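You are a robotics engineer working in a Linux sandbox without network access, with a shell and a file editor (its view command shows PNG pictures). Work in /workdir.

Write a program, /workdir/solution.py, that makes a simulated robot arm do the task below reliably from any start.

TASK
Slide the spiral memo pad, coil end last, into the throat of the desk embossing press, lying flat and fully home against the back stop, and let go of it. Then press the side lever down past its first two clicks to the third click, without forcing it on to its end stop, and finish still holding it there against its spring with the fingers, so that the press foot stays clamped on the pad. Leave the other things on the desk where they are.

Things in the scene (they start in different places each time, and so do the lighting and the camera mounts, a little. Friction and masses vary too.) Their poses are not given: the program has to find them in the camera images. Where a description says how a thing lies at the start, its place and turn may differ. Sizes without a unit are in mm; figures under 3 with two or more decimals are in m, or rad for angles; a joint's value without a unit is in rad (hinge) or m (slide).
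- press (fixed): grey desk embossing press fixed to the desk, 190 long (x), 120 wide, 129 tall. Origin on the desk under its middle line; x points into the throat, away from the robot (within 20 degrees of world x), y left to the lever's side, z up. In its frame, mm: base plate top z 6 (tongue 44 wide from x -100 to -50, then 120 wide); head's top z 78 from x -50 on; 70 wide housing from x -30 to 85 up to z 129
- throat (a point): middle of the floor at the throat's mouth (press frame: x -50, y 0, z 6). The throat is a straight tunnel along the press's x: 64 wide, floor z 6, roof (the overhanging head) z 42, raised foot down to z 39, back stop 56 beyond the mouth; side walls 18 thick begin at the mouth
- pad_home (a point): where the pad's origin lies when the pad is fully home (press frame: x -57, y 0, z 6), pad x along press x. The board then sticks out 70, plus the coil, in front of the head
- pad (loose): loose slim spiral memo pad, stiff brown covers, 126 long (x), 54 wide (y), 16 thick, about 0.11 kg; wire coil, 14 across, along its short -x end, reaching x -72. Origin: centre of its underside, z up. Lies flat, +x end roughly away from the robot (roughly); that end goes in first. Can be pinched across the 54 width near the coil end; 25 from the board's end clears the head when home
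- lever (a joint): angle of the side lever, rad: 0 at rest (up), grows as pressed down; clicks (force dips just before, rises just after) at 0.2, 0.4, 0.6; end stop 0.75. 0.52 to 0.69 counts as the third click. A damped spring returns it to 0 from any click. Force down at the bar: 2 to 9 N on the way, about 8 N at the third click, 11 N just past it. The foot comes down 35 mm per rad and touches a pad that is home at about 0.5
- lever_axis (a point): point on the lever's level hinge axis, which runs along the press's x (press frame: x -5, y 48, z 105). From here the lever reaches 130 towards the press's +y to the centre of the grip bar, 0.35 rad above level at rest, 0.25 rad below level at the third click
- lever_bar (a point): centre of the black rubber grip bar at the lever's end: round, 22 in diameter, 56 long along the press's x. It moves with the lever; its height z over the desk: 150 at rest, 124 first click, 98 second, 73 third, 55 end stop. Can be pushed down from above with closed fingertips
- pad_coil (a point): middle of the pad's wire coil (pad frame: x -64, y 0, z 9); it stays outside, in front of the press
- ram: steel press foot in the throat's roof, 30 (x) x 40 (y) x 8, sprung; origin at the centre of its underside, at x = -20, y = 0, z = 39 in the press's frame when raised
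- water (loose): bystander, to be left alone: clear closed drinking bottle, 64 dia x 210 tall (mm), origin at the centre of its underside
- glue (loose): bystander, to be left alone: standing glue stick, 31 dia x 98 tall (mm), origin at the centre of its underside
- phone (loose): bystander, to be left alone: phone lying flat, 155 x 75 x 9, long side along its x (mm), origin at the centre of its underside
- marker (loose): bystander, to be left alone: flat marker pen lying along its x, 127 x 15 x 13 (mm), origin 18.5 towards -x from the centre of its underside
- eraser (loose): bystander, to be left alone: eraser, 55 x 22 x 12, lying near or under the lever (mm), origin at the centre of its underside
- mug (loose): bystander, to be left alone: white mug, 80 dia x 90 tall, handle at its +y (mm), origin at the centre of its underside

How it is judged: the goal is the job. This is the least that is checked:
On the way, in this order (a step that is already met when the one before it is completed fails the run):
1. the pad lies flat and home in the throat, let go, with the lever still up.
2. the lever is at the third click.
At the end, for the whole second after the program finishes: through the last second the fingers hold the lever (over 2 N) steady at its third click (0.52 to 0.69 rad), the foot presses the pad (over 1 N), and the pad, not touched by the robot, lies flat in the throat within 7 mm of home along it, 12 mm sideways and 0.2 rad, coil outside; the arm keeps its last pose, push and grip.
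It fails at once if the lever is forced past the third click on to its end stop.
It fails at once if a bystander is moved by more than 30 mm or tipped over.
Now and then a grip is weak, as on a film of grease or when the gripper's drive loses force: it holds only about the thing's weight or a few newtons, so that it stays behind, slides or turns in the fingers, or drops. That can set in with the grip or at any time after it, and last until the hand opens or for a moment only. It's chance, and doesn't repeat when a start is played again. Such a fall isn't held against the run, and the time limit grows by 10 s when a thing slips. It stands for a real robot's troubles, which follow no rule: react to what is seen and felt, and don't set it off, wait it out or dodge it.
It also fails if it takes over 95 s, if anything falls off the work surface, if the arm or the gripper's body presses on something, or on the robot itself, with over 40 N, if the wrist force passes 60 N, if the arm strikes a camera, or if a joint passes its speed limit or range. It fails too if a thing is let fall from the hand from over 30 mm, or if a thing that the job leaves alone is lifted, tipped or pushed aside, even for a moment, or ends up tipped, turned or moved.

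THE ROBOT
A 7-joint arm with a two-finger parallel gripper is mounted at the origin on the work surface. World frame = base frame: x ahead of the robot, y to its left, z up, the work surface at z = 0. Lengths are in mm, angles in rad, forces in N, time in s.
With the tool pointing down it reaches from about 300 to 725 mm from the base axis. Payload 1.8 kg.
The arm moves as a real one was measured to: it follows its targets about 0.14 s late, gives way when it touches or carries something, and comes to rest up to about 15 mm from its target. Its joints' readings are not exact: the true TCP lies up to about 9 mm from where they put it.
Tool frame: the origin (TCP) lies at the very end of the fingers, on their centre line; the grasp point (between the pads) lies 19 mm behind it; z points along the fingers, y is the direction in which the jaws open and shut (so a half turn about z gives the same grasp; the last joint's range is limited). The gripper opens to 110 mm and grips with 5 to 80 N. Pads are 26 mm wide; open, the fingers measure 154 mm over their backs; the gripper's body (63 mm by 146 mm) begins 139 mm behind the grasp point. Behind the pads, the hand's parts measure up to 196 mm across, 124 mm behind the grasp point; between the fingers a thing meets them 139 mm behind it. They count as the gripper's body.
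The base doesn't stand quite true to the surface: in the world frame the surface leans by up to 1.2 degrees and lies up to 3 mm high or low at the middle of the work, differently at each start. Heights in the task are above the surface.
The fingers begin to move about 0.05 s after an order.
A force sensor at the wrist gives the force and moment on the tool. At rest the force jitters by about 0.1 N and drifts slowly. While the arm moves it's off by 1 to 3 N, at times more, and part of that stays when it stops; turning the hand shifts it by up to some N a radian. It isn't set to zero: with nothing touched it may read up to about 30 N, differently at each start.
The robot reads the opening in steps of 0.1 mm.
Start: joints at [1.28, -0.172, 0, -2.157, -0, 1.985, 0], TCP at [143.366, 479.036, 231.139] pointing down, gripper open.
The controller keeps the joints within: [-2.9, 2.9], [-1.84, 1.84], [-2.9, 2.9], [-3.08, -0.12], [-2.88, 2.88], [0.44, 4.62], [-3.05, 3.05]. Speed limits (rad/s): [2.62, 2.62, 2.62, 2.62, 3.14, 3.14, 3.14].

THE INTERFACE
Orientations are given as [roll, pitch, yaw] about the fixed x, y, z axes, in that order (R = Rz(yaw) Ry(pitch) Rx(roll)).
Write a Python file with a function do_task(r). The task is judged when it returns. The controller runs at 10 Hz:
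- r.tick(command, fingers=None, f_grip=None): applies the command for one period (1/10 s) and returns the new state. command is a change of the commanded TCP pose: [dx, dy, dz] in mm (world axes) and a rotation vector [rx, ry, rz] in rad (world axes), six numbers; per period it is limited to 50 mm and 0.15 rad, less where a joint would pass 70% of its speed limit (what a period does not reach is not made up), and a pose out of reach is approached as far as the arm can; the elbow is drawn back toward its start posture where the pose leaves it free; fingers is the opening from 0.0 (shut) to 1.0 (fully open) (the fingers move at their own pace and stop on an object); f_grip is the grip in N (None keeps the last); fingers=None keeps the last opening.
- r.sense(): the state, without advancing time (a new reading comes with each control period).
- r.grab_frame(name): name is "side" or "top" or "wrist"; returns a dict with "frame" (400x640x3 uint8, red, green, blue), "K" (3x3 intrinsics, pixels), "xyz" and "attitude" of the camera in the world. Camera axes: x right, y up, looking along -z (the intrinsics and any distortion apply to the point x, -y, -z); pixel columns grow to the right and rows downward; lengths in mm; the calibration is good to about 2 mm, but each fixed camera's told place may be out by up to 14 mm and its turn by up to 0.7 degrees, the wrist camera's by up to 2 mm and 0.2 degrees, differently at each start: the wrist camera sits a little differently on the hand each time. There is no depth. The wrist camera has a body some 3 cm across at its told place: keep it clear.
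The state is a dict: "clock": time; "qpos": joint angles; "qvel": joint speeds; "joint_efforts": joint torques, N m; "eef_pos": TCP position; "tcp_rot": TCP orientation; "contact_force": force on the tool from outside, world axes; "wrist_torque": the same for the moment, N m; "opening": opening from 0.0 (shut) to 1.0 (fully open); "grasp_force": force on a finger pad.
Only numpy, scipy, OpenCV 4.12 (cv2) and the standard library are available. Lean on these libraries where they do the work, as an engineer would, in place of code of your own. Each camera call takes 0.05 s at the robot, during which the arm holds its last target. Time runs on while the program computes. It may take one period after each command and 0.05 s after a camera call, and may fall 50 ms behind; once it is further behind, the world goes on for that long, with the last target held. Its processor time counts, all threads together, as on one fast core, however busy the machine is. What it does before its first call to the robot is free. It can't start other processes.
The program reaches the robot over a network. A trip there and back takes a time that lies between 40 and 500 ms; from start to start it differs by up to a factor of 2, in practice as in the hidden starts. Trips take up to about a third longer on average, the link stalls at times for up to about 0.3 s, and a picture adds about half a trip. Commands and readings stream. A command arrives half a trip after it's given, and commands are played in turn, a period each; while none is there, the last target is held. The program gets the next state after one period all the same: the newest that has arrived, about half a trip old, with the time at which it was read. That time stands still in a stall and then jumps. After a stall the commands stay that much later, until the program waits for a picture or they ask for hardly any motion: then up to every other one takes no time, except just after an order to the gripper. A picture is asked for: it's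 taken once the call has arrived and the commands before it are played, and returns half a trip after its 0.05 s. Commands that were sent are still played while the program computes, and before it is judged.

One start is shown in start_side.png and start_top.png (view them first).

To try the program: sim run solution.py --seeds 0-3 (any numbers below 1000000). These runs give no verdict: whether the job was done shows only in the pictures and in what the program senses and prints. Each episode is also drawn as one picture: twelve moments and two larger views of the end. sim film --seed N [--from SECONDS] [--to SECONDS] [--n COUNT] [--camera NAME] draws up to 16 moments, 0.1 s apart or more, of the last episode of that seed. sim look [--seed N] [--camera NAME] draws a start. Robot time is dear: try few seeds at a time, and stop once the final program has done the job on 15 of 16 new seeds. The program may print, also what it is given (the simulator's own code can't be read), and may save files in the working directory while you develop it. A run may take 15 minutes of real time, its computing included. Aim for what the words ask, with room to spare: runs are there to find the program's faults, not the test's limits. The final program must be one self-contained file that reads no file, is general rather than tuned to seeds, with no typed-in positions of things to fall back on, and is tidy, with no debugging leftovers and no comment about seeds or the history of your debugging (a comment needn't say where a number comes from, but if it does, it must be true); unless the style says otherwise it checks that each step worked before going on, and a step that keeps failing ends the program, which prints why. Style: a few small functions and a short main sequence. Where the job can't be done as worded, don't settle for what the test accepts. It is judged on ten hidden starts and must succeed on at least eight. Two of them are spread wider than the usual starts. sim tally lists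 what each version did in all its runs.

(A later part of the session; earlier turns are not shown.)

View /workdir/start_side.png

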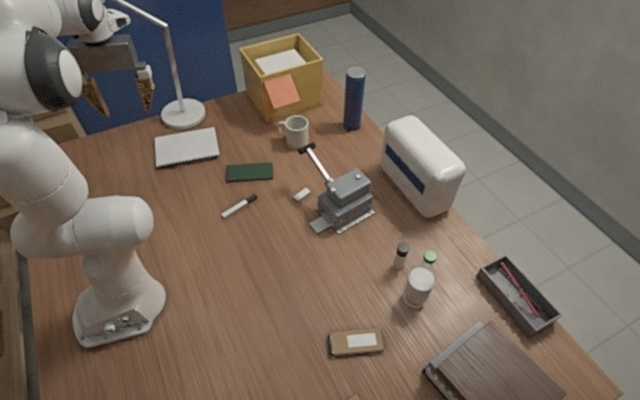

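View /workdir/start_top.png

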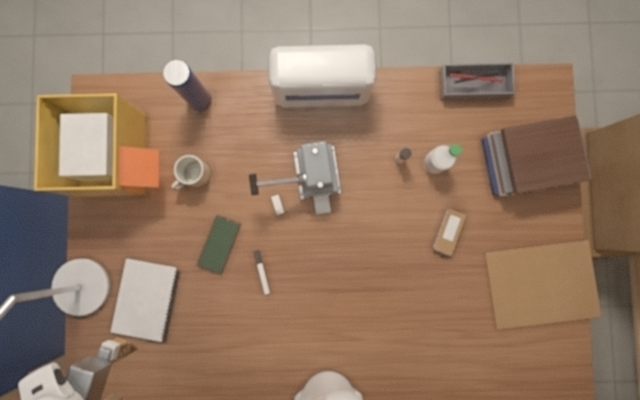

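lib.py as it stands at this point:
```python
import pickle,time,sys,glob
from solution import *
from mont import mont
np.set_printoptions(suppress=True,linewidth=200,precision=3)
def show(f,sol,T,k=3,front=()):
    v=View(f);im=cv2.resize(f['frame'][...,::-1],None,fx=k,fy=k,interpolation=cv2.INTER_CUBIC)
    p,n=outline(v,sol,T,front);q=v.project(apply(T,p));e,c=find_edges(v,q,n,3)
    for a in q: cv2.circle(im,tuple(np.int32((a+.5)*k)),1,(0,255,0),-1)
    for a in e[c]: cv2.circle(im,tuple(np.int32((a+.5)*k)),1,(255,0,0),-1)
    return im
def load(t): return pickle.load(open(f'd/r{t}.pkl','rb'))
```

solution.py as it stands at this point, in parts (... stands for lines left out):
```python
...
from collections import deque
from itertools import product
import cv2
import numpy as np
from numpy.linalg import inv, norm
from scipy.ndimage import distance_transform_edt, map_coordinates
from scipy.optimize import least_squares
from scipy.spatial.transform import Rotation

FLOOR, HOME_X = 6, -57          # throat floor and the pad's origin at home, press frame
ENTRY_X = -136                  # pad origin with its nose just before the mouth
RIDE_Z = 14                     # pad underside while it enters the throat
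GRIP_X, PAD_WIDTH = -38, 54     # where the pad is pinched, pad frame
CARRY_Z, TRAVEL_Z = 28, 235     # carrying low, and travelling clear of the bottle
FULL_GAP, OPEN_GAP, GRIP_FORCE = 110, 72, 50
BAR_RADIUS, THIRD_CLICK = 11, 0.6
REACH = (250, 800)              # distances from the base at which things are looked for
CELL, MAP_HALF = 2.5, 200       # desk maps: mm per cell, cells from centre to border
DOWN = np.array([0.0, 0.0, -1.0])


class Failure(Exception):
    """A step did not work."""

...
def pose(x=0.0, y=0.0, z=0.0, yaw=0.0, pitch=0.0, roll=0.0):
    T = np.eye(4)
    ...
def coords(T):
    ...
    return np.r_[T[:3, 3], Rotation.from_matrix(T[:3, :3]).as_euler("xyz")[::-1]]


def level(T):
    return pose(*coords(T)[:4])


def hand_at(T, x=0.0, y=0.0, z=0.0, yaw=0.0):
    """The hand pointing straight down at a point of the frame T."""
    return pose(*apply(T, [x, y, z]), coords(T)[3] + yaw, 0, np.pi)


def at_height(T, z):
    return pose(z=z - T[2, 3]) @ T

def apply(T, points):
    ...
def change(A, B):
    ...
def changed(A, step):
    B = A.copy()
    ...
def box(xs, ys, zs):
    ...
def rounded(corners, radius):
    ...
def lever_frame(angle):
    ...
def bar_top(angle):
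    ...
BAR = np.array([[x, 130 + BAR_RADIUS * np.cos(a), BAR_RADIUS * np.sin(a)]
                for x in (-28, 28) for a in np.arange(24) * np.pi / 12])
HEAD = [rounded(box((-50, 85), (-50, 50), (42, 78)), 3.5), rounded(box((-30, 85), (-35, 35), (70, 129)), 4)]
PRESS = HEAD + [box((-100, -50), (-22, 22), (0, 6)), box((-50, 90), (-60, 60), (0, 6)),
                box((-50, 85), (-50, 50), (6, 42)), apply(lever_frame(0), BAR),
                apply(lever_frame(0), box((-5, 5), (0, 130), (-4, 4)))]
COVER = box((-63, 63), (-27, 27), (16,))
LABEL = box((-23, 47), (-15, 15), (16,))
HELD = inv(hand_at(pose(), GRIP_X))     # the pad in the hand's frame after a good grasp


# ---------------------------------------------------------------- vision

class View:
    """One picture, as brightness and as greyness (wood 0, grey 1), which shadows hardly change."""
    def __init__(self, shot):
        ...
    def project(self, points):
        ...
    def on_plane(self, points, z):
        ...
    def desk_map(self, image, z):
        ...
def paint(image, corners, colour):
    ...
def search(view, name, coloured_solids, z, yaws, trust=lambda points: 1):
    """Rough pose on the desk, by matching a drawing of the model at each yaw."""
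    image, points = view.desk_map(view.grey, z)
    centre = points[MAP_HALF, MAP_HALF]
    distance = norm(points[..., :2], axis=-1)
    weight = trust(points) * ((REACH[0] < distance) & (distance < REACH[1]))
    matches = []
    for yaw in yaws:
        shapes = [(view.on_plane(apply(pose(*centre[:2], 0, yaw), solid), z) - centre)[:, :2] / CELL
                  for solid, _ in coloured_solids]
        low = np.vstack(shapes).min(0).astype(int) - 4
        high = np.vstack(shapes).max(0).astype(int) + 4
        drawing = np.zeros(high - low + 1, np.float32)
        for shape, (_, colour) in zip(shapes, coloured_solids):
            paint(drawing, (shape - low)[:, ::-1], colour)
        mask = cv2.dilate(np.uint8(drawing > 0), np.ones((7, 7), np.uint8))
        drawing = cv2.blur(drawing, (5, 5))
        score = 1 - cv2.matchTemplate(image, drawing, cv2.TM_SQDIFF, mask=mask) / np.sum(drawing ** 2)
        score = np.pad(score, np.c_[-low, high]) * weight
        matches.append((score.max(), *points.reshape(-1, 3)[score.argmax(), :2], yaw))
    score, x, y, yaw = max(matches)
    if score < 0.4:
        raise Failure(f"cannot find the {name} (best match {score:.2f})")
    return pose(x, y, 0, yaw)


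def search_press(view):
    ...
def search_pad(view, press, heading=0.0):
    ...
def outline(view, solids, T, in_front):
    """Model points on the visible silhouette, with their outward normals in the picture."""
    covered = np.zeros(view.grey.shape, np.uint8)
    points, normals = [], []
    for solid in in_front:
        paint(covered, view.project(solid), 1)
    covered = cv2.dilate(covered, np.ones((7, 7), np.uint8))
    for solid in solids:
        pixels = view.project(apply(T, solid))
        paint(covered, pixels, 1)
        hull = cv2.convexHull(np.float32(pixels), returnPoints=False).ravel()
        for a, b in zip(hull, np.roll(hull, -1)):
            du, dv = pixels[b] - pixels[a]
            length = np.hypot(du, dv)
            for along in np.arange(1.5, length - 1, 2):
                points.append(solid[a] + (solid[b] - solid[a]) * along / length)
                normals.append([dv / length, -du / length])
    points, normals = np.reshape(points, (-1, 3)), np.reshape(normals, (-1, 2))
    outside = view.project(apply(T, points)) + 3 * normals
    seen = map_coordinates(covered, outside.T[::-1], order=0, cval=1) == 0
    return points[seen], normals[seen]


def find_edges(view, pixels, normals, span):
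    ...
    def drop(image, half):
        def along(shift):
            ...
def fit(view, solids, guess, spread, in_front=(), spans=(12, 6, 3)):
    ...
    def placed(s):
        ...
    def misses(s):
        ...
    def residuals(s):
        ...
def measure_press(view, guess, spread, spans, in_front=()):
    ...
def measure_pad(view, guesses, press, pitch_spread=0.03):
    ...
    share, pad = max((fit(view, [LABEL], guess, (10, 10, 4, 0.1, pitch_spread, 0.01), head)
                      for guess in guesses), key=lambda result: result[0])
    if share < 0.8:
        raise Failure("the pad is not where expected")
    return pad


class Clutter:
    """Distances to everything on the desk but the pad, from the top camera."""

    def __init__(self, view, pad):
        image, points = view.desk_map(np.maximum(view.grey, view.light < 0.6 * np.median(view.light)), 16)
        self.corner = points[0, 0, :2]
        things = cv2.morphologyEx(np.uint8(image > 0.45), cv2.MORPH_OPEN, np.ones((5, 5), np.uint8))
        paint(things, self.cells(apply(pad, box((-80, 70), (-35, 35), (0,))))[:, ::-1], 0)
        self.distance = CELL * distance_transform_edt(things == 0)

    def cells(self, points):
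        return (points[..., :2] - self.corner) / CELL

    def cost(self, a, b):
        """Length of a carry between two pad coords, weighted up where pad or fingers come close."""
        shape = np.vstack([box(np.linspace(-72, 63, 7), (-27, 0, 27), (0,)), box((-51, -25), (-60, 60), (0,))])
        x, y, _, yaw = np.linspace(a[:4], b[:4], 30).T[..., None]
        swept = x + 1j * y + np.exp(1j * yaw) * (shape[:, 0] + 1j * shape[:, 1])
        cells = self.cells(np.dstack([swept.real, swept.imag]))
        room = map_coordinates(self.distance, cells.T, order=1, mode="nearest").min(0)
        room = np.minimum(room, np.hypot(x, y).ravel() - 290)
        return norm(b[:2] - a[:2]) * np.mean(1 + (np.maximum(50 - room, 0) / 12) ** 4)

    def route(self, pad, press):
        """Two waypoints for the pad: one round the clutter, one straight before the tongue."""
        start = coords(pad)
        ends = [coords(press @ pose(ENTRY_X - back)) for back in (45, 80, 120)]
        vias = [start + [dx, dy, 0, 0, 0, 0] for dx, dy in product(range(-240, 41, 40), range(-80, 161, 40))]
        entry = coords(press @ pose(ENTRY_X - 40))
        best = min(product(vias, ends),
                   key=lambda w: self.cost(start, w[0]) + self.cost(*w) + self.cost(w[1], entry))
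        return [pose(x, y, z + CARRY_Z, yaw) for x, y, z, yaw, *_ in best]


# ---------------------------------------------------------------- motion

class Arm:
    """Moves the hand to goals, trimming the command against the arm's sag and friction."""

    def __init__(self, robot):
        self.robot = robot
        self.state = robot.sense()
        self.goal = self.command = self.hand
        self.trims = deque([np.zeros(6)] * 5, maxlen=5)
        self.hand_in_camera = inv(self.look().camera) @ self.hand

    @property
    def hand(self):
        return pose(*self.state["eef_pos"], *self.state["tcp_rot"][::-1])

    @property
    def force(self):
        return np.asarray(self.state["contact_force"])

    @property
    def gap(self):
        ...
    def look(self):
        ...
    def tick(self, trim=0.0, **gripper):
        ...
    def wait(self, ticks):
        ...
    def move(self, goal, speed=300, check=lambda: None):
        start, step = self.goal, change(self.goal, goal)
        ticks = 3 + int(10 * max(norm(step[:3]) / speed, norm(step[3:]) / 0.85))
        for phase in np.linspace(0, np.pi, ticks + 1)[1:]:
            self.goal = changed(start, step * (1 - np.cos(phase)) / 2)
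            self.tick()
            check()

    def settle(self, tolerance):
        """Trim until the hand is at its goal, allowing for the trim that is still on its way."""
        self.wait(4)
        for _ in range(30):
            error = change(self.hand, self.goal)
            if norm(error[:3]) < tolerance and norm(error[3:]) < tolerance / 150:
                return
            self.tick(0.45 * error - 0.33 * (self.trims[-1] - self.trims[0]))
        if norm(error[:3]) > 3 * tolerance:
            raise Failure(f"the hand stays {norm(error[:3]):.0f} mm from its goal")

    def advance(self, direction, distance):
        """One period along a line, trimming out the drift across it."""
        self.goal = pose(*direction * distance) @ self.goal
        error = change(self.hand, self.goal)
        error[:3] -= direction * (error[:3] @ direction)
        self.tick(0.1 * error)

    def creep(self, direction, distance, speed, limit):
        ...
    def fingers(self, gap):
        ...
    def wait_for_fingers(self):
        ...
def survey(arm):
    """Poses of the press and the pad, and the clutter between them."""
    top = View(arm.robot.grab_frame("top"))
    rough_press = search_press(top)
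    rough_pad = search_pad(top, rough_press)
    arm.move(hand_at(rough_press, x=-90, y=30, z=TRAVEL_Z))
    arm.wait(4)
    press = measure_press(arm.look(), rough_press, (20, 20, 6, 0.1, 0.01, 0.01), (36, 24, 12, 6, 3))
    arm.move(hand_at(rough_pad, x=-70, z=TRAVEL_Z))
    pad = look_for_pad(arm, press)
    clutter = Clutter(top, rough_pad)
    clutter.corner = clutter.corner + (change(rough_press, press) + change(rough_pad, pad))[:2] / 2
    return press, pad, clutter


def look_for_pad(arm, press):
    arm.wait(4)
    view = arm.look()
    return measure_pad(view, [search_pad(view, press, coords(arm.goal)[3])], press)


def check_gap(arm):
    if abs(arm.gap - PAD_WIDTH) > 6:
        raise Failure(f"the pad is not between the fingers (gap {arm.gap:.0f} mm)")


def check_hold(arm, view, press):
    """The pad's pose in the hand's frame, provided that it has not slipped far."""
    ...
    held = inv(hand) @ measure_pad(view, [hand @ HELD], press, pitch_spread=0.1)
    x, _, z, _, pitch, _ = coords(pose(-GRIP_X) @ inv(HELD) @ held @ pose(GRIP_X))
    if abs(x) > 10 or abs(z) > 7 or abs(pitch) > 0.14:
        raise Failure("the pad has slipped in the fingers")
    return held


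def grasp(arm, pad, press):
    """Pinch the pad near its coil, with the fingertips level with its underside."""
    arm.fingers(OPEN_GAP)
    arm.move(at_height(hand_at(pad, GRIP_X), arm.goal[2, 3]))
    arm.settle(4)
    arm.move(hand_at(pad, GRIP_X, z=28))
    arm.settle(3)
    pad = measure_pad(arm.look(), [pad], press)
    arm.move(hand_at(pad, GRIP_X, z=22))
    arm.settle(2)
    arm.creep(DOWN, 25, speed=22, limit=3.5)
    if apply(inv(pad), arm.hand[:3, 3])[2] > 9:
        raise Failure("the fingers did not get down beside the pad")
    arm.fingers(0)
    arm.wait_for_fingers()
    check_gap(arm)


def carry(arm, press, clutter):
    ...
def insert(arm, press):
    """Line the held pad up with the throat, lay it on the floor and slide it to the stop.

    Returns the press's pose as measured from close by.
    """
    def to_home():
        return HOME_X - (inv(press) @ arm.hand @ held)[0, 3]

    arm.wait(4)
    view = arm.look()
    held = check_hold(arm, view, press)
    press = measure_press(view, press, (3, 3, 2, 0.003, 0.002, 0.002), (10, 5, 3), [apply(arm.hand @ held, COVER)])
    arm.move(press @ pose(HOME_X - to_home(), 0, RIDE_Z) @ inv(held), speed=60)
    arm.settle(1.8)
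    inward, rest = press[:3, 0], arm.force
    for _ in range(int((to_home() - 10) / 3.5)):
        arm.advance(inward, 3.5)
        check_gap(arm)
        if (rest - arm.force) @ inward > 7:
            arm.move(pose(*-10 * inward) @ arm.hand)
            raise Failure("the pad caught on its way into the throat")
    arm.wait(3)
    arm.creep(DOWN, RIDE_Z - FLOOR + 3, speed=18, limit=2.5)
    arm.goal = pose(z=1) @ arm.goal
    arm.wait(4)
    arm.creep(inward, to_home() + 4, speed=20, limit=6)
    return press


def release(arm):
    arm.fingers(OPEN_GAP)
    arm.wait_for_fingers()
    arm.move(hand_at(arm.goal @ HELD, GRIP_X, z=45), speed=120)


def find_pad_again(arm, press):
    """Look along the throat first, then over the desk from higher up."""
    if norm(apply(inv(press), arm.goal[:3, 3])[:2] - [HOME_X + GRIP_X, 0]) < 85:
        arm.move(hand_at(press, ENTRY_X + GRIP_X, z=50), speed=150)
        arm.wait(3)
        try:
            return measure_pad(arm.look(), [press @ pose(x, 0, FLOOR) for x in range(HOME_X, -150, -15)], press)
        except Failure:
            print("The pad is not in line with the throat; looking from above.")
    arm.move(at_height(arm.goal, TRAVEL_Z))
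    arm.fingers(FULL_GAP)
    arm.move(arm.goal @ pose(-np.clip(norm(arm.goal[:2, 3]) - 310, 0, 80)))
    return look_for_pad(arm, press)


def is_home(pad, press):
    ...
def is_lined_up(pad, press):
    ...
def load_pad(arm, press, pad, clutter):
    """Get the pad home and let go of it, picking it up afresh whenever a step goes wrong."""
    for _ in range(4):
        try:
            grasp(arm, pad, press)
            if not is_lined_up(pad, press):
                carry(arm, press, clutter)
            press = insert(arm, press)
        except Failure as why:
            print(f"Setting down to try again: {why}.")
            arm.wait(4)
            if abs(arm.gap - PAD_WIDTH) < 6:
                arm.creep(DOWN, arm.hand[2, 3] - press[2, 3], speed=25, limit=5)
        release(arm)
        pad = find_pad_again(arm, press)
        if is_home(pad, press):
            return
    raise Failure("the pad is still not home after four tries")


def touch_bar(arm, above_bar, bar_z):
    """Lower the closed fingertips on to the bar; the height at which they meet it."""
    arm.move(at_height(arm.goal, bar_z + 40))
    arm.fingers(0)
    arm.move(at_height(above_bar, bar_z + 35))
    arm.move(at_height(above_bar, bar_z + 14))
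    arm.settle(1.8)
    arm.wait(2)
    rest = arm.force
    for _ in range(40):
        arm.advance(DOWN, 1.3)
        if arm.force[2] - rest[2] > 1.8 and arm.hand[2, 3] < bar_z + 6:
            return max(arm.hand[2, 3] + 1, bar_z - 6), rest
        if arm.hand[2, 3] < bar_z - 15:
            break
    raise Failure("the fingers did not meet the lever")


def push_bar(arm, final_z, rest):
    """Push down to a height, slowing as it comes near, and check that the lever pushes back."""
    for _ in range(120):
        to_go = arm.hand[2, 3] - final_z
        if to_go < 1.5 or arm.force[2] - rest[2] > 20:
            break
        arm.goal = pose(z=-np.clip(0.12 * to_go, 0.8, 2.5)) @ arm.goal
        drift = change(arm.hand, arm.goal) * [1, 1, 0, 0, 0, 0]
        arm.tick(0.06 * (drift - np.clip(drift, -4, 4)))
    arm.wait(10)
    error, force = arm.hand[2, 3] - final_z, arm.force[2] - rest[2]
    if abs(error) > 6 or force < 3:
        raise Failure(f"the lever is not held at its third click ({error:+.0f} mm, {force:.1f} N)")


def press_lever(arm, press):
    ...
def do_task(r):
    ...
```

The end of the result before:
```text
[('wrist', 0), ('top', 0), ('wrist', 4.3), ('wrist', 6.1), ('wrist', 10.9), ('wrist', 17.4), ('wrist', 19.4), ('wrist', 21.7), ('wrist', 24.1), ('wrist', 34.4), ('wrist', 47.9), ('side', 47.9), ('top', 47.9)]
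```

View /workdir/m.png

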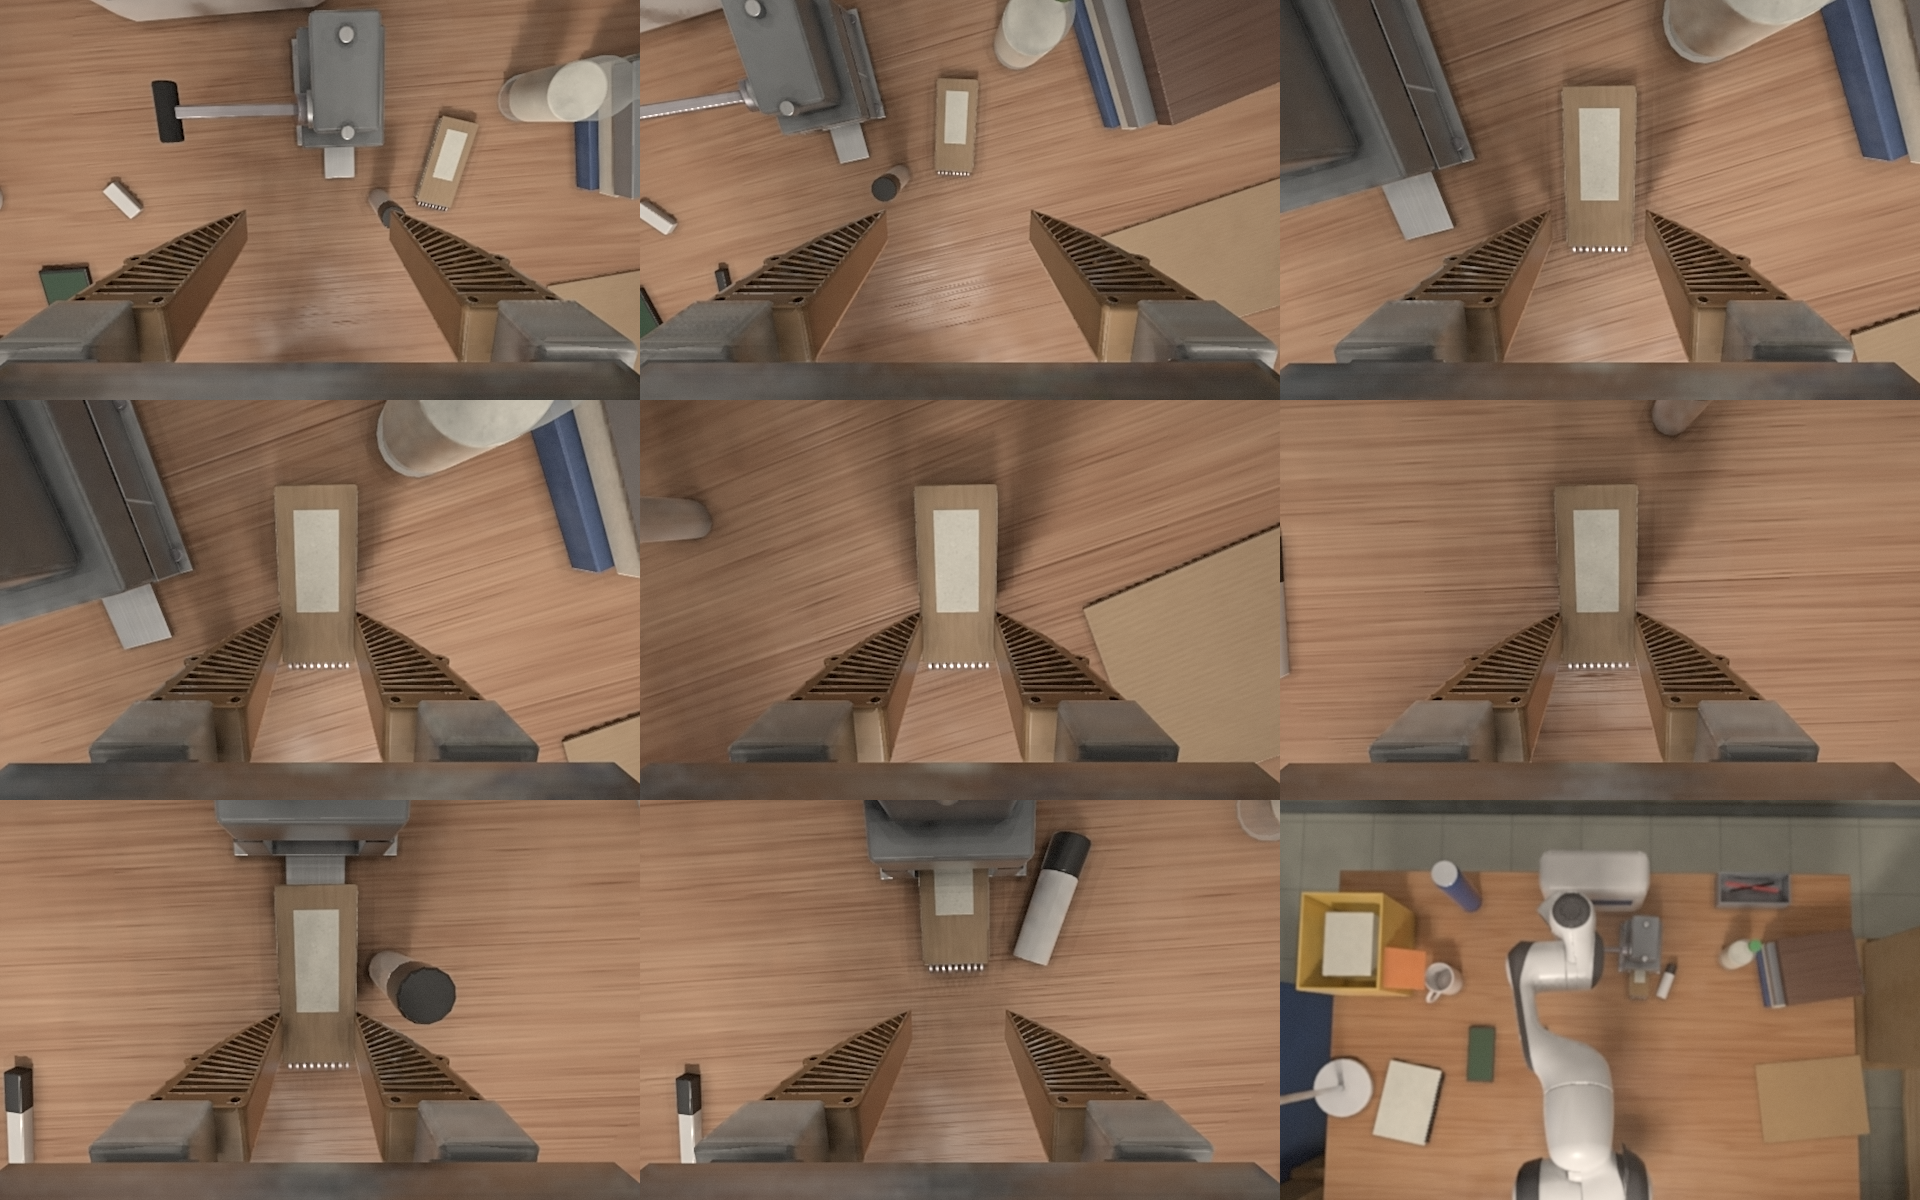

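```bash
cd /workdir; mkdir -p looks; time (for s in $(seq 100 219); do f=$(sim look --seed $s --camera top | awk '/picture/{print $2}'); [ -n "$f" ] && cp $f looks/$s.png || break; done); ls looks | wc -l; cp pics/look_8.png looks/6.png
cat > t4.py <<'E'
from lib import *
s,F0=pickle.load(open('d/p0.pkl','rb'))
rows=[]
for fn in sorted(glob.glob('looks/*.png')):
    im=cv2.imread(fn);f=dict(F0['top']);f['frame']=im[...,::-1].copy();v=View(f)
    P=search_press(v);Q=search_pad(v,P)
    m,pts=v.desk_map(np.float32(v.light/np.median(v.light)-v.grey*.7),98)
    d=cv2.GaussianBlur(m,(0,0),3); d=cv2.morphologyEx(d,cv2.MORPH_CLOSE,np.ones((21,21)))-2*d
    pp=apply(inv(P),pts);d[(pp[...,1]>-70)&(pp[...,0]>-65)|(pp[...,1]>60)|(pts[...,0]>800)|(pts[...,0]<350)|(pts[...,1]<-340)]=-9
    g=im[...,1].astype(np.float32)-im[...,2]; d[v.desk_map(cv2.dilate(g,np.ones((9,9))),98)[0]>25]=-9
    G=pts.reshape(-1,3)[d.argmax()]
    m,pts=v.desk_map(cv2.GaussianBlur(g,(0,0),3),205);m[pts[...,1]>0]=-99;B=pts.reshape(-1,3)[m.argmax()]
    rows.append(np.r_[int(fn[6:-4]),coords(P)[[0,1,3]],coords(Q)[[0,1,3]],apply(inv(P),G)[:2],apply(inv(Q),G)[:2],apply(inv(P),B)[:2],apply(inv(Q),B)[:2],coords(inv(P)@Q)[:2],norm(apply(P,bar_top(.3))[:2])])
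R=np.array(rows);np.save('d/rows.npy',R);np.set_printoptions(precision=2)
print('seed press(3) pad(3) glue@press glue@pad bottle@press bottle@pad pad@press barreach');print(R.min(0),R.max(0),sep='\n')
print('lane');print(R[(R[:,7]<-60)&(R[:,8]>-110)])
print('glue@pad');print(R[(R[:,9]<10)&(abs(R[:,10])<110)])
print('bottle@pad');print(R[(R[:,13]<95)&(abs(R[:,14])<140)])
print('pad@press');print(R[R[:,16]>-170])
print('reach');print(R[R[:,17]>700])
E
python3 t4.py
```

```text
120
seed press(3) pad(3) glue@press glue@pad bottle@press bottle@pad pad@press barreach
[   6.    476.43 -128.97   -0.25  298.6  -391.17   -1.12 -164.68 -367.6   -98.68 -175.76 -125.55 -485.62  -94.71 -292.71 -372.1  -477.    462.32]
[ 219.    696.43  136.03    0.33  613.6   -91.17    0.88  196.89   58.81  311.05  297.1   263.01  -98.61  326.14  217.23  124.32 -114.7   739.88]
lane
[[ 122.    628.93 -108.97   -0.17  488.6  -366.17   -0.37  -65.96  -23.87  -23.22  253.73   61.2  -165.25  130.43  141.7   -95.72 -276.91  656.95]
 [ 132.    616.43  -18.97    0.25  541.1  -246.17    0.5   -86.32 -109.65   64.27   78.38    7.78 -314.83  104.69 -143.7  -129.2  -201.5   587.61]
 [ 143.    643.93   81.03    0.08  573.6  -171.17    0.   -164.68   58.81  -98.68  297.1   -35.41 -429.16   70.76 -178.42  -91.08 -245.47  675.3 ]
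 [   6.    693.93 -108.97   -0.08  593.6  -261.17   -0.37 -139.34  -61.91  -78.04   79.01    0.12 -266.53  114.37  -76.87  -87.31 -160.02  707.09]]
glue@pad
[[ 129.    598.93 -106.47    0.25  598.6  -338.67   -0.5   -60.29 -118.88  -74.12   75.85   85.92 -332.2   178.27   19.43  -57.77 -224.9   553.86]
 [ 146.    583.93  -41.47   -0.08  606.1  -176.17    0.     13.7  -212.19  -26.18  -77.9    52.23 -289.77    5.76 -158.42   33.31 -132.39  609.16]
 [ 167.    626.43   96.03   -0.17  571.1  -181.17    0.63   29.04 -332.39   -9.04  -61.79  123.66 -431.08  -12.77 -198.46   -8.58 -282.54  705.63]
 [ 184.    678.93  113.53    0.08  551.1  -228.67   -0.25 -140.66 -254.27  -10.53   76.89  -84.2  -442.64  104.46  -82.64 -155.87 -330.37  720.25]
 [ 192.    496.43  -83.97   -0.25  556.1  -331.17   -0.25  119.32 -139.93    0.35   84.82  263.01  -98.61  144.03  126.14  118.97 -224.75  543.02]
 [   6.    693.93 -108.97   -0.08  593.6  -261.17   -0.37 -139.34  -61.91  -78.04   79.01    0.12 -266.53  114.37  -76.87  -87.31 -160.02  707.09]]
bottle@pad
[[ 111.    546.43   56.03    0.08  553.6  -353.67    0.63   50.55 -277.77  134.     72.38  -37.67 -275.94   59.36  119.43  -26.96 -408.87  575.82]
 [ 117.    576.43   -1.47   -0.08  561.1  -381.17    0.     36.33 -182.71   36.32  194.6    92.1  -286.45   83.26   86.58   16.33 -379.66  612.14]
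 [ 119.    568.93  -43.97   -0.17  513.6  -366.17   -0.37   40.26 -142.9     2.41  188.59  104.88 -244.1    86.57  102.94   -1.11 -326.91  608.05]
 [ 127.    583.93    3.53    0.25  543.6  -238.67    0.63   15.57 -225.97  106.14  -43.16  -60.14 -318.13    1.93 -101.17  -99.   -224.69  562.85]
 [ 136.    538.93  -86.47    0.    603.6  -346.17   -0.12  123.49  -87.6    36.91  178.09   72.93 -168.12   -3.22   91.9    64.67 -259.7   541.69]
 [ 179.    583.93  118.53   -0.25  516.1  -246.17    0.75  121.8  -270.89  136.09  -28.24  143.91 -410.27   30.75 -122.15   24.51 -370.14  688.14]
 [ 182.    623.93  -76.47   -0.17  573.6  -373.67   -0.63   26.66 -122.37  -55.02  172.52   27.17 -219.15  -11.75   85.95   -0.33 -301.43  656.12]
 [ 189.    521.43  -71.47    0.25  553.6  -371.17   -0.63   65.72 -140.73  -51.3   184.46   77.67 -283.65   66.06  102.02  -42.98 -298.34  482.97]
 [ 216.    666.43  -28.97    0.    601.1  -293.67    0.    -14.01 -177.6    51.32   87.1   -24.57 -365.62   40.76 -100.92  -65.33 -264.7   677.97]]
pad@press
[[ 102.    478.93  -53.97   -0.08  508.6  -191.17   -0.12  150.29 -105.45  108.01   33.33  204.61 -221.86  167.13  -80.71   40.99 -134.25  504.15]
 [ 124.    673.93   36.03    0.08  531.1  -141.17    0.37  -16.71 -242.05  112.2  -114.45  -25.02 -394.9    60.29 -258.46 -157.08 -164.7   687.9 ]
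 [ 135.    638.93  -28.97    0.25  541.1  -223.67   -0.25  -39.62 -108.67   63.95   98.48  -51.48 -284.22  137.7   -61.26 -142.96 -164.44  606.95]
 [ 146.    583.93  -41.47   -0.08  606.1  -176.17    0.     13.7  -212.19  -26.18  -77.9    52.23 -289.77    5.76 -158.42   33.31 -132.39  609.16]
 [ 147.    606.43  -13.97    0.    418.6  -163.67    0.75  -39.01 -250.1    40.46 -174.9    55.43 -323.12   59.78 -292.71 -187.83 -149.7   623.35]
 [ 150.    671.43  -46.47   -0.17  498.6  -178.67   -0.63   34.5  -138.8   155.16   99.12   52.81 -326.38  254.58  -61.   -148.5  -159.04  707.99]
 [ 151.    666.43   -8.97    0.08  501.1  -138.67    0.63 -107.85 -221.89    3.15 -126.08  -33.93 -291.3    30.7  -223.66 -175.55 -115.49  668.07]
 [ 153.    611.43  -51.47    0.17  531.1  -216.17    0.      5.73 -107.54  103.82   59.6    34.82 -292.95  163.26 -118.42 -106.54 -149.09  589.97]
 [ 158.    658.93  -53.97    0.    493.6  -168.67    0.25  -11.51 -192.6   129.77 -113.53  -34.57 -290.62   83.17 -202.8  -165.33 -114.7   665.55]
 [ 163.    678.93  -76.47    0.17  461.1  -248.67   -0.25  -31.29 -131.73  193.15   87.61  -34.14 -235.72  232.63   -8.63 -243.38 -133.68  651.91]
 [ 164.    581.43   46.03   -0.17  536.1  -101.17   -0.37   50.74 -280.57   95.94 -110.43  108.36 -370.27  170.87 -186.28  -20.28 -152.68  645.46]
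 [ 176.    566.43  -71.47    0.17  541.1  -216.17   -0.5    57.9  -128.99   78.12   73.56   45.12 -276.94  159.56  -50.62  -48.98 -138.49  541.89]
 [ 178.    563.93   61.03    0.17  493.6  -113.67    0.37   -7.24 -260.     68.57 -116.08   16.98 -398.96   63.53 -257.05  -98.34 -160.61  579.53]
 [ 197.    651.43   16.03    0.    476.1  -123.67   -0.5   -31.51 -277.6   192.33  -52.06   17.93 -368.12  279.11 -107.8  -175.33 -139.7   674.87]
 [ 202.    683.93  -63.97    0.08  433.6  -206.17    0.12 -111.99 -151.3   147.91  -36.62  -67.97 -248.32  187.85 -135.39 -261.3  -120.87  673.66]
 [ 203.    668.93   16.03   -0.17  556.1   -98.67   -0.12  -34.03 -213.7    54.75  -84.23   75.34 -279.49  161.29 -154.52  -92.24 -131.83  719.65]
 [ 209.    528.93  -46.47   -0.25  536.1  -186.17    0.    148.03 -181.62   91.32  -72.9   202.04 -274.15  120.76 -175.92   41.51 -133.58  582.12]
 [ 212.    681.43  -78.97    0.17  401.1  -248.67    0.37  -47.75 -139.1   247.52  -70.99  -62.55 -268.97  206.17 -194.98 -304.6  -120.84  654.01]
 [ 214.    586.43  -43.97    0.17  426.1  -223.67   -0.25   -5.83 -146.15  164.7    77.77   31.15 -269.52  248.45  -20.07 -187.92 -150.61  567.23]
 [ 217.    638.93   43.53    0.08  521.1   -91.17    0.88  -26.68 -271.32  -32.88 -175.76  -22.32 -362.52  -94.71 -242.94 -128.63 -124.42  657.18]
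 [   6.    693.93 -108.97   -0.08  593.6  -261.17   -0.37 -139.34  -61.91  -78.04   79.01    0.12 -266.53  114.37  -76.87  -87.31 -160.02  707.09]]
reach
[[ 105.    648.93  113.53    0.    391.1  -281.17   -0.37  -16.51 -367.6   214.63  113.61  -32.07 -485.62  243.37   -1.91 -257.83 -394.7   706.78]
 [ 106.    683.93   16.03    0.    613.6  -348.67   -0.25   -4.01 -277.6    42.71  100.8    87.93 -303.12  138.11   98.82  -70.33 -364.7   706.06]
 [ 125.    693.93 -108.97   -0.17  428.6  -276.17    0.    -79.35 -140.2   163.82   42.1   -28.29 -236.08  198.26  -60.92 -233.92 -208.9   721.64]
 [ 128.    696.43   38.53   -0.08  551.1  -346.17    0.37    8.93 -215.1   188.97  107.88   11.77 -375.94  120.35  -37.61 -112.8  -395.46  738.59]
 [ 138.    693.93  113.53    0.25  583.6  -243.67   -0.37 -125.85 -254.37   18.6    92.87 -125.55 -422.7   117.34  -43.46 -195.27 -318.8   705.08]
 [ 150.    671.43  -46.47   -0.17  498.6  -178.67   -0.63   34.5  -138.8   155.16   99.12   52.81 -326.38  254.58  -61.   -148.5  -159.04  707.99]
 [ 161.    646.43   46.03   -0.17  431.1  -366.17   -0.25   45.3  -218.1   169.96  239.08   86.17 -374.    223.66   87.12 -143.96 -442.21  706.84]
 [ 167.    626.43   96.03   -0.17  571.1  -181.17    0.63   29.04 -332.39   -9.04  -61.79  123.66 -431.08  -12.77 -198.46   -8.58 -282.54  705.63]
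 [ 184.    678.93  113.53    0.08  551.1  -228.67   -0.25 -140.66 -254.27  -10.53   76.89  -84.2  -442.64  104.46  -82.64 -155.87 -330.37  720.25]
 [ 199.    668.93   41.03   -0.25  381.1  -323.67   -1.12   13.15 -249.6    -4.94  267.05   60.37 -436.76  168.98  183.32 -188.65 -424.57  739.88]
 [ 203.    668.93   16.03   -0.17  556.1   -98.67   -0.12  -34.03 -213.7    54.75  -84.23   75.34 -279.49  161.29 -154.52  -92.24 -131.83  719.65]
 [   6.    693.93 -108.97   -0.08  593.6  -261.17   -0.37 -139.34  -61.91  -78.04   79.01    0.12 -266.53  114.37  -76.87  -87.31 -160.02  707.09]]

real	3m4.478s
user	0m3.872s
sys	0m1.076s
```

```bash
cd /workdir; cat > ed.py <<'E'
s=open('solution.py').read()
def sub(a,b):
    global s
    assert a in s,a
    s=s.replace(a,b)
def span(a,b,t):
    global s
    s=s[:s.index(a)]+t+s[s.index(b):]
def save(): open('solution.py','w').write(s)
E
python3 - <<'E'
from ed import *
sub('''    for solid in in_front:
        paint(covered, view.project(solid), 1)
''','''    for solid in in_front:
        if apply(inv(view.camera), solid)[:, 2].min() > 10:
            paint(covered, view.project(solid), 1)
''')
sub('''def hand_at(T, x=0.0, y=0.0, z=0.0, yaw=0.0):
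    """The hand pointing straight down at a point of the frame T."""
    return pose(*apply(T, [x, y, z]), coords(T)[3] + yaw, 0, np.pi)''','''def hand_at(T, x=0.0, y=0.0, z=0.0, yaw=0.0, lean=0.0):
    """The hand pointing down at a point of the frame T, its wrist leaning back by `lean`."""
    return pose(*apply(T, [x, y, z]), coords(T)[3] + yaw, -lean, np.pi)''')
sub('''HELD = inv''','''HAND = np.vstack([box((-13, 13), (-66, 66), (-95,)),      # its widest parts, tool frame
                  box((-28, 0, 28), (-98, -70, 70, 98), (-145,))])
HELD = inv''')
sub('''CARRY_Z, TRAVEL_Z =''','''LEAN, DRAW_BACK = 0.42, 90      # for drawing the pad out from between tall things
CARRY_Z, TRAVEL_Z =''')
sub('''REACH = (250, 800)              # distances from the base at which things are looked for
''','''INNER_REACH = 300               # the hand's least distance from the base axis
SEARCH_RING = (250, 850)        # distances from the base axis at which things are looked for
''')
sub("(REACH[0] < distance) & (distance < REACH[1])","(SEARCH_RING[0] < distance) & (distance < SEARCH_RING[1])")
span("class Clutter","# ---------------------------------------------------------------- motion",'''class Clutter:
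    """Everything that the top camera sees on the desk, but for the pad and the low tongue.

    `pad` and `press` are as that camera places them; `offset` corrects its positions.
    """

    def __init__(self, view, pad, press, offset):
        dark = view.light < 0.6 * np.median(view.light)
        image, points = view.desk_map(view.grey + np.float32(0.3 * dark), 16)
        self.view, self.corner, self.offset = view, points[0, 0], offset
        things = cv2.morphologyEx(np.uint8(image > 0.45), cv2.MORPH_OPEN, np.ones((5, 5), np.uint8))
        for patch in apply(pad, box((-82, 72), (-38, 38), (16,))), apply(press, box((-115, -56), (-35, 35), (6,))):
            paint(things, self.cells(patch)[:, ::-1], 0)
        self.distance = CELL * distance_transform_edt(things == 0)

    def cells(self, points):
        return (self.view.on_plane(points, 16) - self.corner)[..., :2] / CELL

    def room(self, points):
        """How far a set of points stays from the clutter."""
        return map_coordinates(self.distance, self.cells(points - self.offset).T, order=1, mode="nearest").min(0)

    def crowds(self, pad):
        """Whether the hand has to lean back to get at the pad, and is far enough out to do so."""
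        upright, leaning = (self.room(apply(hand_at(pad, GRIP_X, lean=lean), HAND)) for lean in (0, LEAN))
        return upright < min(12, leaning - 4) and norm(pad[:2, 3]) > 560

    def cost(self, a, b):
        """Length of a carry between two pad coords, weighted up where pad or hand come close."""
        shape = np.vstack([[GRIP_X, 0, 0], box(np.linspace(-72, 63, 7), (-27, 0, 27), (0,)), apply(inv(HELD), HAND)])
        x, y, _, yaw = np.linspace(a[:4], b[:4], 30).T[..., None]
        swept = x + 1j * y + np.exp(1j * yaw) * (shape[:, 0] + 1j * shape[:, 1])
        room = self.room(np.dstack(np.broadcast_arrays(swept.real, swept.imag, shape[:, 2] + CARRY_Z)))
        room = np.minimum(room, 45 + 3 * (abs(swept[:, 0]) - INNER_REACH))
        return norm(b[:2] - a[:2]) * np.mean(1 + (np.maximum(50 - room, 0) / 12) ** 4)

    def route(self, pad, press):
        """Waypoints for the pad: up, round the clutter if need be, and straight before the tongue."""
        start, entry = coords(pad), coords(press @ pose(ENTRY_X))
        spare = max(norm(entry[:2]) + GRIP_X - INNER_REACH, 0)
        ends = [coords(press @ pose(ENTRY_X - min(back, spare))) for back in (45, 80, 120)]
        vias = [start + [dx, dy, 0, turn * (entry[3] - start[3]), 0, 0]
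                for dx, dy, turn in product(range(-240, 31, 30), range(-80, 121, 40), (0, 1))]
        via, end = min(product(vias, ends),
                       key=lambda w: self.cost(start, w[0]) + self.cost(*w) + self.cost(w[1], entry))
        direct = self.cost(start, end) < self.cost(start, via) + self.cost(via, end) + 10
        return [pose(x, y, z + CARRY_Z, yaw) for x, y, z, yaw, *_ in ([start, end] if direct else [start, via, end])]


''')
span("    def settle(","    def advance",'''    def come_to_rest(self):
        self.wait(3)
        for _ in range(8):
            before = self.hand
            self.tick()
            if norm(change(before, self.hand)[:3]) < 1.5:
                return

    def settle(self, tolerance):
        """Trim until the hand is at its goal, allowing for the trim that is still on its way."""
        self.come_to_rest()
        for _ in range(25):
            error = change(self.hand, self.goal)
            distance = norm(error[:3])
            if distance < tolerance and norm(error[3:]) < tolerance / 120:
                return
            error[:3] *= np.clip(4 / distance, 1, 1.7)      # small errors are held by friction
            self.tick(0.45 * error - 0.33 * (self.trims[-1] - self.trims[0]))
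        if distance > tolerance + 4:
            raise Failure(f"the hand stays {distance:.0f} mm from its goal")

''')
sub('''    clutter = Clutter(top, rough_pad)
    clutter.corner = clutter.corner + (change(rough_press, press) + change(rough_pad, pad))[:2] / 2
    return press, pad, clutter''','''    offset = (change(rough_press, press) + 2 * change(rough_pad, pad))[:3] / 3
    return press, pad, Clutter(top, rough_pad, rough_press, offset)''')
span("def grasp(","def carry",'''def grasp(arm, pad, press, lean=0.0):
    """Pinch the pad near its coil, with the fingertips down at its underside."""
    arm.fingers(OPEN_GAP)
    arm.move(at_height(hand_at(pad, GRIP_X, lean=lean), arm.goal[2, 3]))
    arm.settle(6)
    arm.move(hand_at(pad, GRIP_X, z=34, lean=lean), speed=220)
    arm.come_to_rest()
    pad = measure_pad(arm.look(), [pad], press)
    arm.move(hand_at(pad, GRIP_X, z=24, lean=lean))
    arm.settle(3)
    arm.creep(DOWN, apply(inv(pad), arm.hand[:3, 3])[2] + 3, speed=22, limit=3.5)
    if apply(inv(pad), arm.hand[:3, 3])[2] > 11:
        raise Failure("the fingers did not get down beside the pad")
    arm.fingers(0)
    arm.wait_for_fingers()
    check_gap(arm)


def draw_clear(arm, pad, press):
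    """Slide the pad back along its length to where the upright hand has room."""
    grasp(arm, pad, press, LEAN)
    arm.move(pose(*pad[:3, :3] @ [-DRAW_BACK, 0, 12]) @ arm.goal, speed=80, check=lambda: check_gap(arm))
    set_down(arm)


def set_down(arm):
    arm.come_to_rest()
    if holds_pad(arm):
        arm.creep(DOWN, CARRY_Z + 20, speed=25, limit=4)


''')
sub('''def check_gap(arm):
    if abs(arm.gap - PAD_WIDTH) > 6:''','''def holds_pad(arm):
    return abs(arm.gap - PAD_WIDTH) < 8


def check_gap(arm):
    if not holds_pad(arm):''')
sub("    arm.move(hand_at(arm.goal @ HELD, GRIP_X, z=45), speed=120)","    arm.move(pose(z=45) @ arm.goal, speed=120)")
sub("    arm.move(arm.goal @ pose(-np.clip(norm(arm.goal[:2, 3]) - 310, 0, 80)))","    arm.move(hand_at(arm.goal, x=-np.clip(norm(arm.goal[:2, 3]) - INNER_REACH, 0, 50)))")
span("    for _ in range(4):\n        try:\n            grasp","        release(arm)\n        pad =",'''    for _ in range(4):
        lined_up = is_lined_up(pad, press)
        try:
            if not lined_up and clutter.crowds(pad):
                draw_clear(arm, pad, press)
            else:
                grasp(arm, pad, press)
                if not lined_up:
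                    carry(arm, press, clutter)
                press = insert(arm, press)
        except Failure as why:
            print(f"Setting down to try again: {why}.")
            set_down(arm)
''')
sub("    arm.settle(1.8)\n    arm.wait(2)","    arm.settle(2.5)\n    arm.wait(2)")
sub("np.clip(drift, -4, 4)","np.clip(drift, -7, 7)")
sub("if to_go < 1.5 or","if to_go < 2.5 or")
save()
E
cat > t5.py <<'E'
from lib import *
import os
s,F0=pickle.load(open('d/p0.pkl','rb'));R=np.load('d/rows.npy');ims=[]
def solid(g):
    P=[box(np.linspace(-13,13,5),(-g/2-h/3,-g/2,g/2,g/2+h/3),(-h,)) for h in range(0,131,10)]
    return np.vstack(P+[box(np.linspace(-28,28,5),np.linspace(-98,98,15),(-143,))])
PADP=box(np.linspace(-72,63,15),np.linspace(-27,27,5),(0,))
def clear(pts,G,B,P):
    q=apply(inv(P),pts);out=[]
    for c,r,h in((G,15.5,98),(B,32,180)): out.append((norm(pts[pts[:,2]<h,:2]-c[:2],axis=1)-r).min())
    d=lambda q,x0,w:np.hypot(np.maximum(np.maximum(x0-q[:,0],q[:,0]-85),0),np.maximum(abs(q[:,1])-w,0)).min()
    return out+[min(d(q[q[:,2]<78],-50,50),d(q[q[:,2]<135],-30,35))]
for r in R:
    im=cv2.imread('looks/%d.png'%r[0]);f=dict(F0['top']);f['frame']=im[...,::-1].copy();v=View(f)
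    P=pose(r[1],r[2],0,r[3]);Q=pose(r[4],r[5],0,r[6]);G=apply(P,[r[7],r[8],0]);B=apply(P,[r[11],r[12],0])
    C=Clutter(v,Q,P,np.zeros(3));cl=[];n=0
    while C.crowds(Q) and n<3:
        n+=1
        for b in range(0,91,10): cl.append(clear(apply(hand_at(Q,GRIP_X-b,z=5,lean=LEAN),solid(72 if b in(0,90) else 52)),G,B,P))
        Q=Q@pose(-90)
    cl.append(clear(apply(hand_at(Q,GRIP_X),solid(72)),G,B,P));c1=np.min(cl,0);cl=[]
    t=time.process_time();W=C.route(Q,P)+[P@pose(ENTRY_X,0,20)];t=time.process_time()-t
    for a,b in zip(W,W[1:]):
        for c in np.linspace(coords(a),coords(b),30):
            T=pose(*c);cl.append(clear(np.vstack([apply(T,PADP),apply(hand_at(T,GRIP_X),solid(52))]),G,B,P))
    c2=np.min(cl,0);seen=C.room(np.array([G+[0,0,98]]))
    if n or c1.min()<12 or c2.min()<18 or seen>3:
        print(int(r[0]),'lean',n,'grasp',c1.round(),'carry',c2.round(),'glue seen',seen.round(),round(t,2))
        pts=v.project(v.desk_map(v.grey,16)[1][C.distance==0]).astype(int).clip(0,[639,399]);im[pts[:,1],pts[:,0],0]=255
        for T in W: cv2.polylines(im,[cv2.convexHull(np.int32(v.project(apply(T,COVER)).round()))],True,(0,255,0))
        im=im[90:340,220:520].copy();cv2.putText(im,'%d'%r[0],(5,240),0,.6,(255,255,255));ims.append(im)
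cv2.imwrite('m.png',mont(ims,6))
E
python3 t5.py
```

View /workdir/m.png

```text
106 lean 1 grasp [ 79. 144. 241.] carry [ 72. 146.  23.] glue seen 0.0 0.18
113 lean 1 grasp [ 59. 114.  88.] carry [ 65. 118.  23.] glue seen 0.0 0.16
116 lean 0 grasp [237. 224. 221.] carry [122. 153.  23.] glue seen 93.0 0.19
117 lean 1 grasp [147.  89. 266.] carry [78. 87. 23.] glue seen 0.0 0.16
122 lean 0 grasp [172. 115. 174.] carry [-8. 82. 23.] glue seen 5.0 0.17
127 lean 1 grasp [117.  36. 174.] carry [119.  36.  23.] glue seen 0.0 0.15
128 lean 1 grasp [211. 114. 340.] carry [101.  94.  23.] glue seen 0.0 0.19
129 lean 0 grasp [ 10. 156.  97.] carry [20. 81. 23.] glue seen 0.0 0.19
134 lean 1 grasp [ 84. 107.  97.] carry [ 85. 111.  23.] glue seen 0.0 0.18
136 lean 1 grasp [134.  26. 113.] carry [149.  37.  23.] glue seen 0.0 0.19
138 lean 0 grasp [ 36.  95. 244.] carry [-12.  25.  23.] glue seen 124.0 0.19
143 lean 0 grasp [220.  82. 147.] carry [-6. 82. 23.] glue seen 12.0 0.2
146 lean 0 grasp [-4. 30. 20.] carry [11. 30. 23.] glue seen 0.0 0.2
154 lean 1 grasp [120. 127. 282.] carry [126. 124.  23.] glue seen 0.0 0.17
167 lean 1 grasp [ 15.  84. 226.] carry [ 24. 101.  23.] glue seen 0.0 0.19
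176 lean 0 grasp [ 88. 138.  11.] carry [32. 49. 23.] glue seen 0.0 0.15
179 lean 0 grasp [146.  15. 309.] carry [39. 15. 13.] glue seen 0.0 0.16
182 lean 0 grasp [ 91. -29. 173.] carry [ 96. -29.  23.] glue seen 0.0 0.12
184 lean 1 grasp [ 26. 107. 248.] carry [ 29. 111.  23.] glue seen 0.0 0.18
192 lean 1 grasp [ 39. 161.  92.] carry [ 48. 166.  23.] glue seen 0.0 0.18
200 lean 0 grasp [ 57.  63. 230.] carry [16. 63. 23.] glue seen 0.0 0.16
206 lean 1 grasp [106. 117. 267.] carry [ 36. 102.  23.] glue seen 0.0 0.2
209 lean 1 grasp [108. 171.  40.] carry [111. 178.  23.] glue seen 0.0 0.19
6 lean 0 grasp [15. 93. 64.] carry [10. 40. 23.] glue seen 0.0 0.17
```

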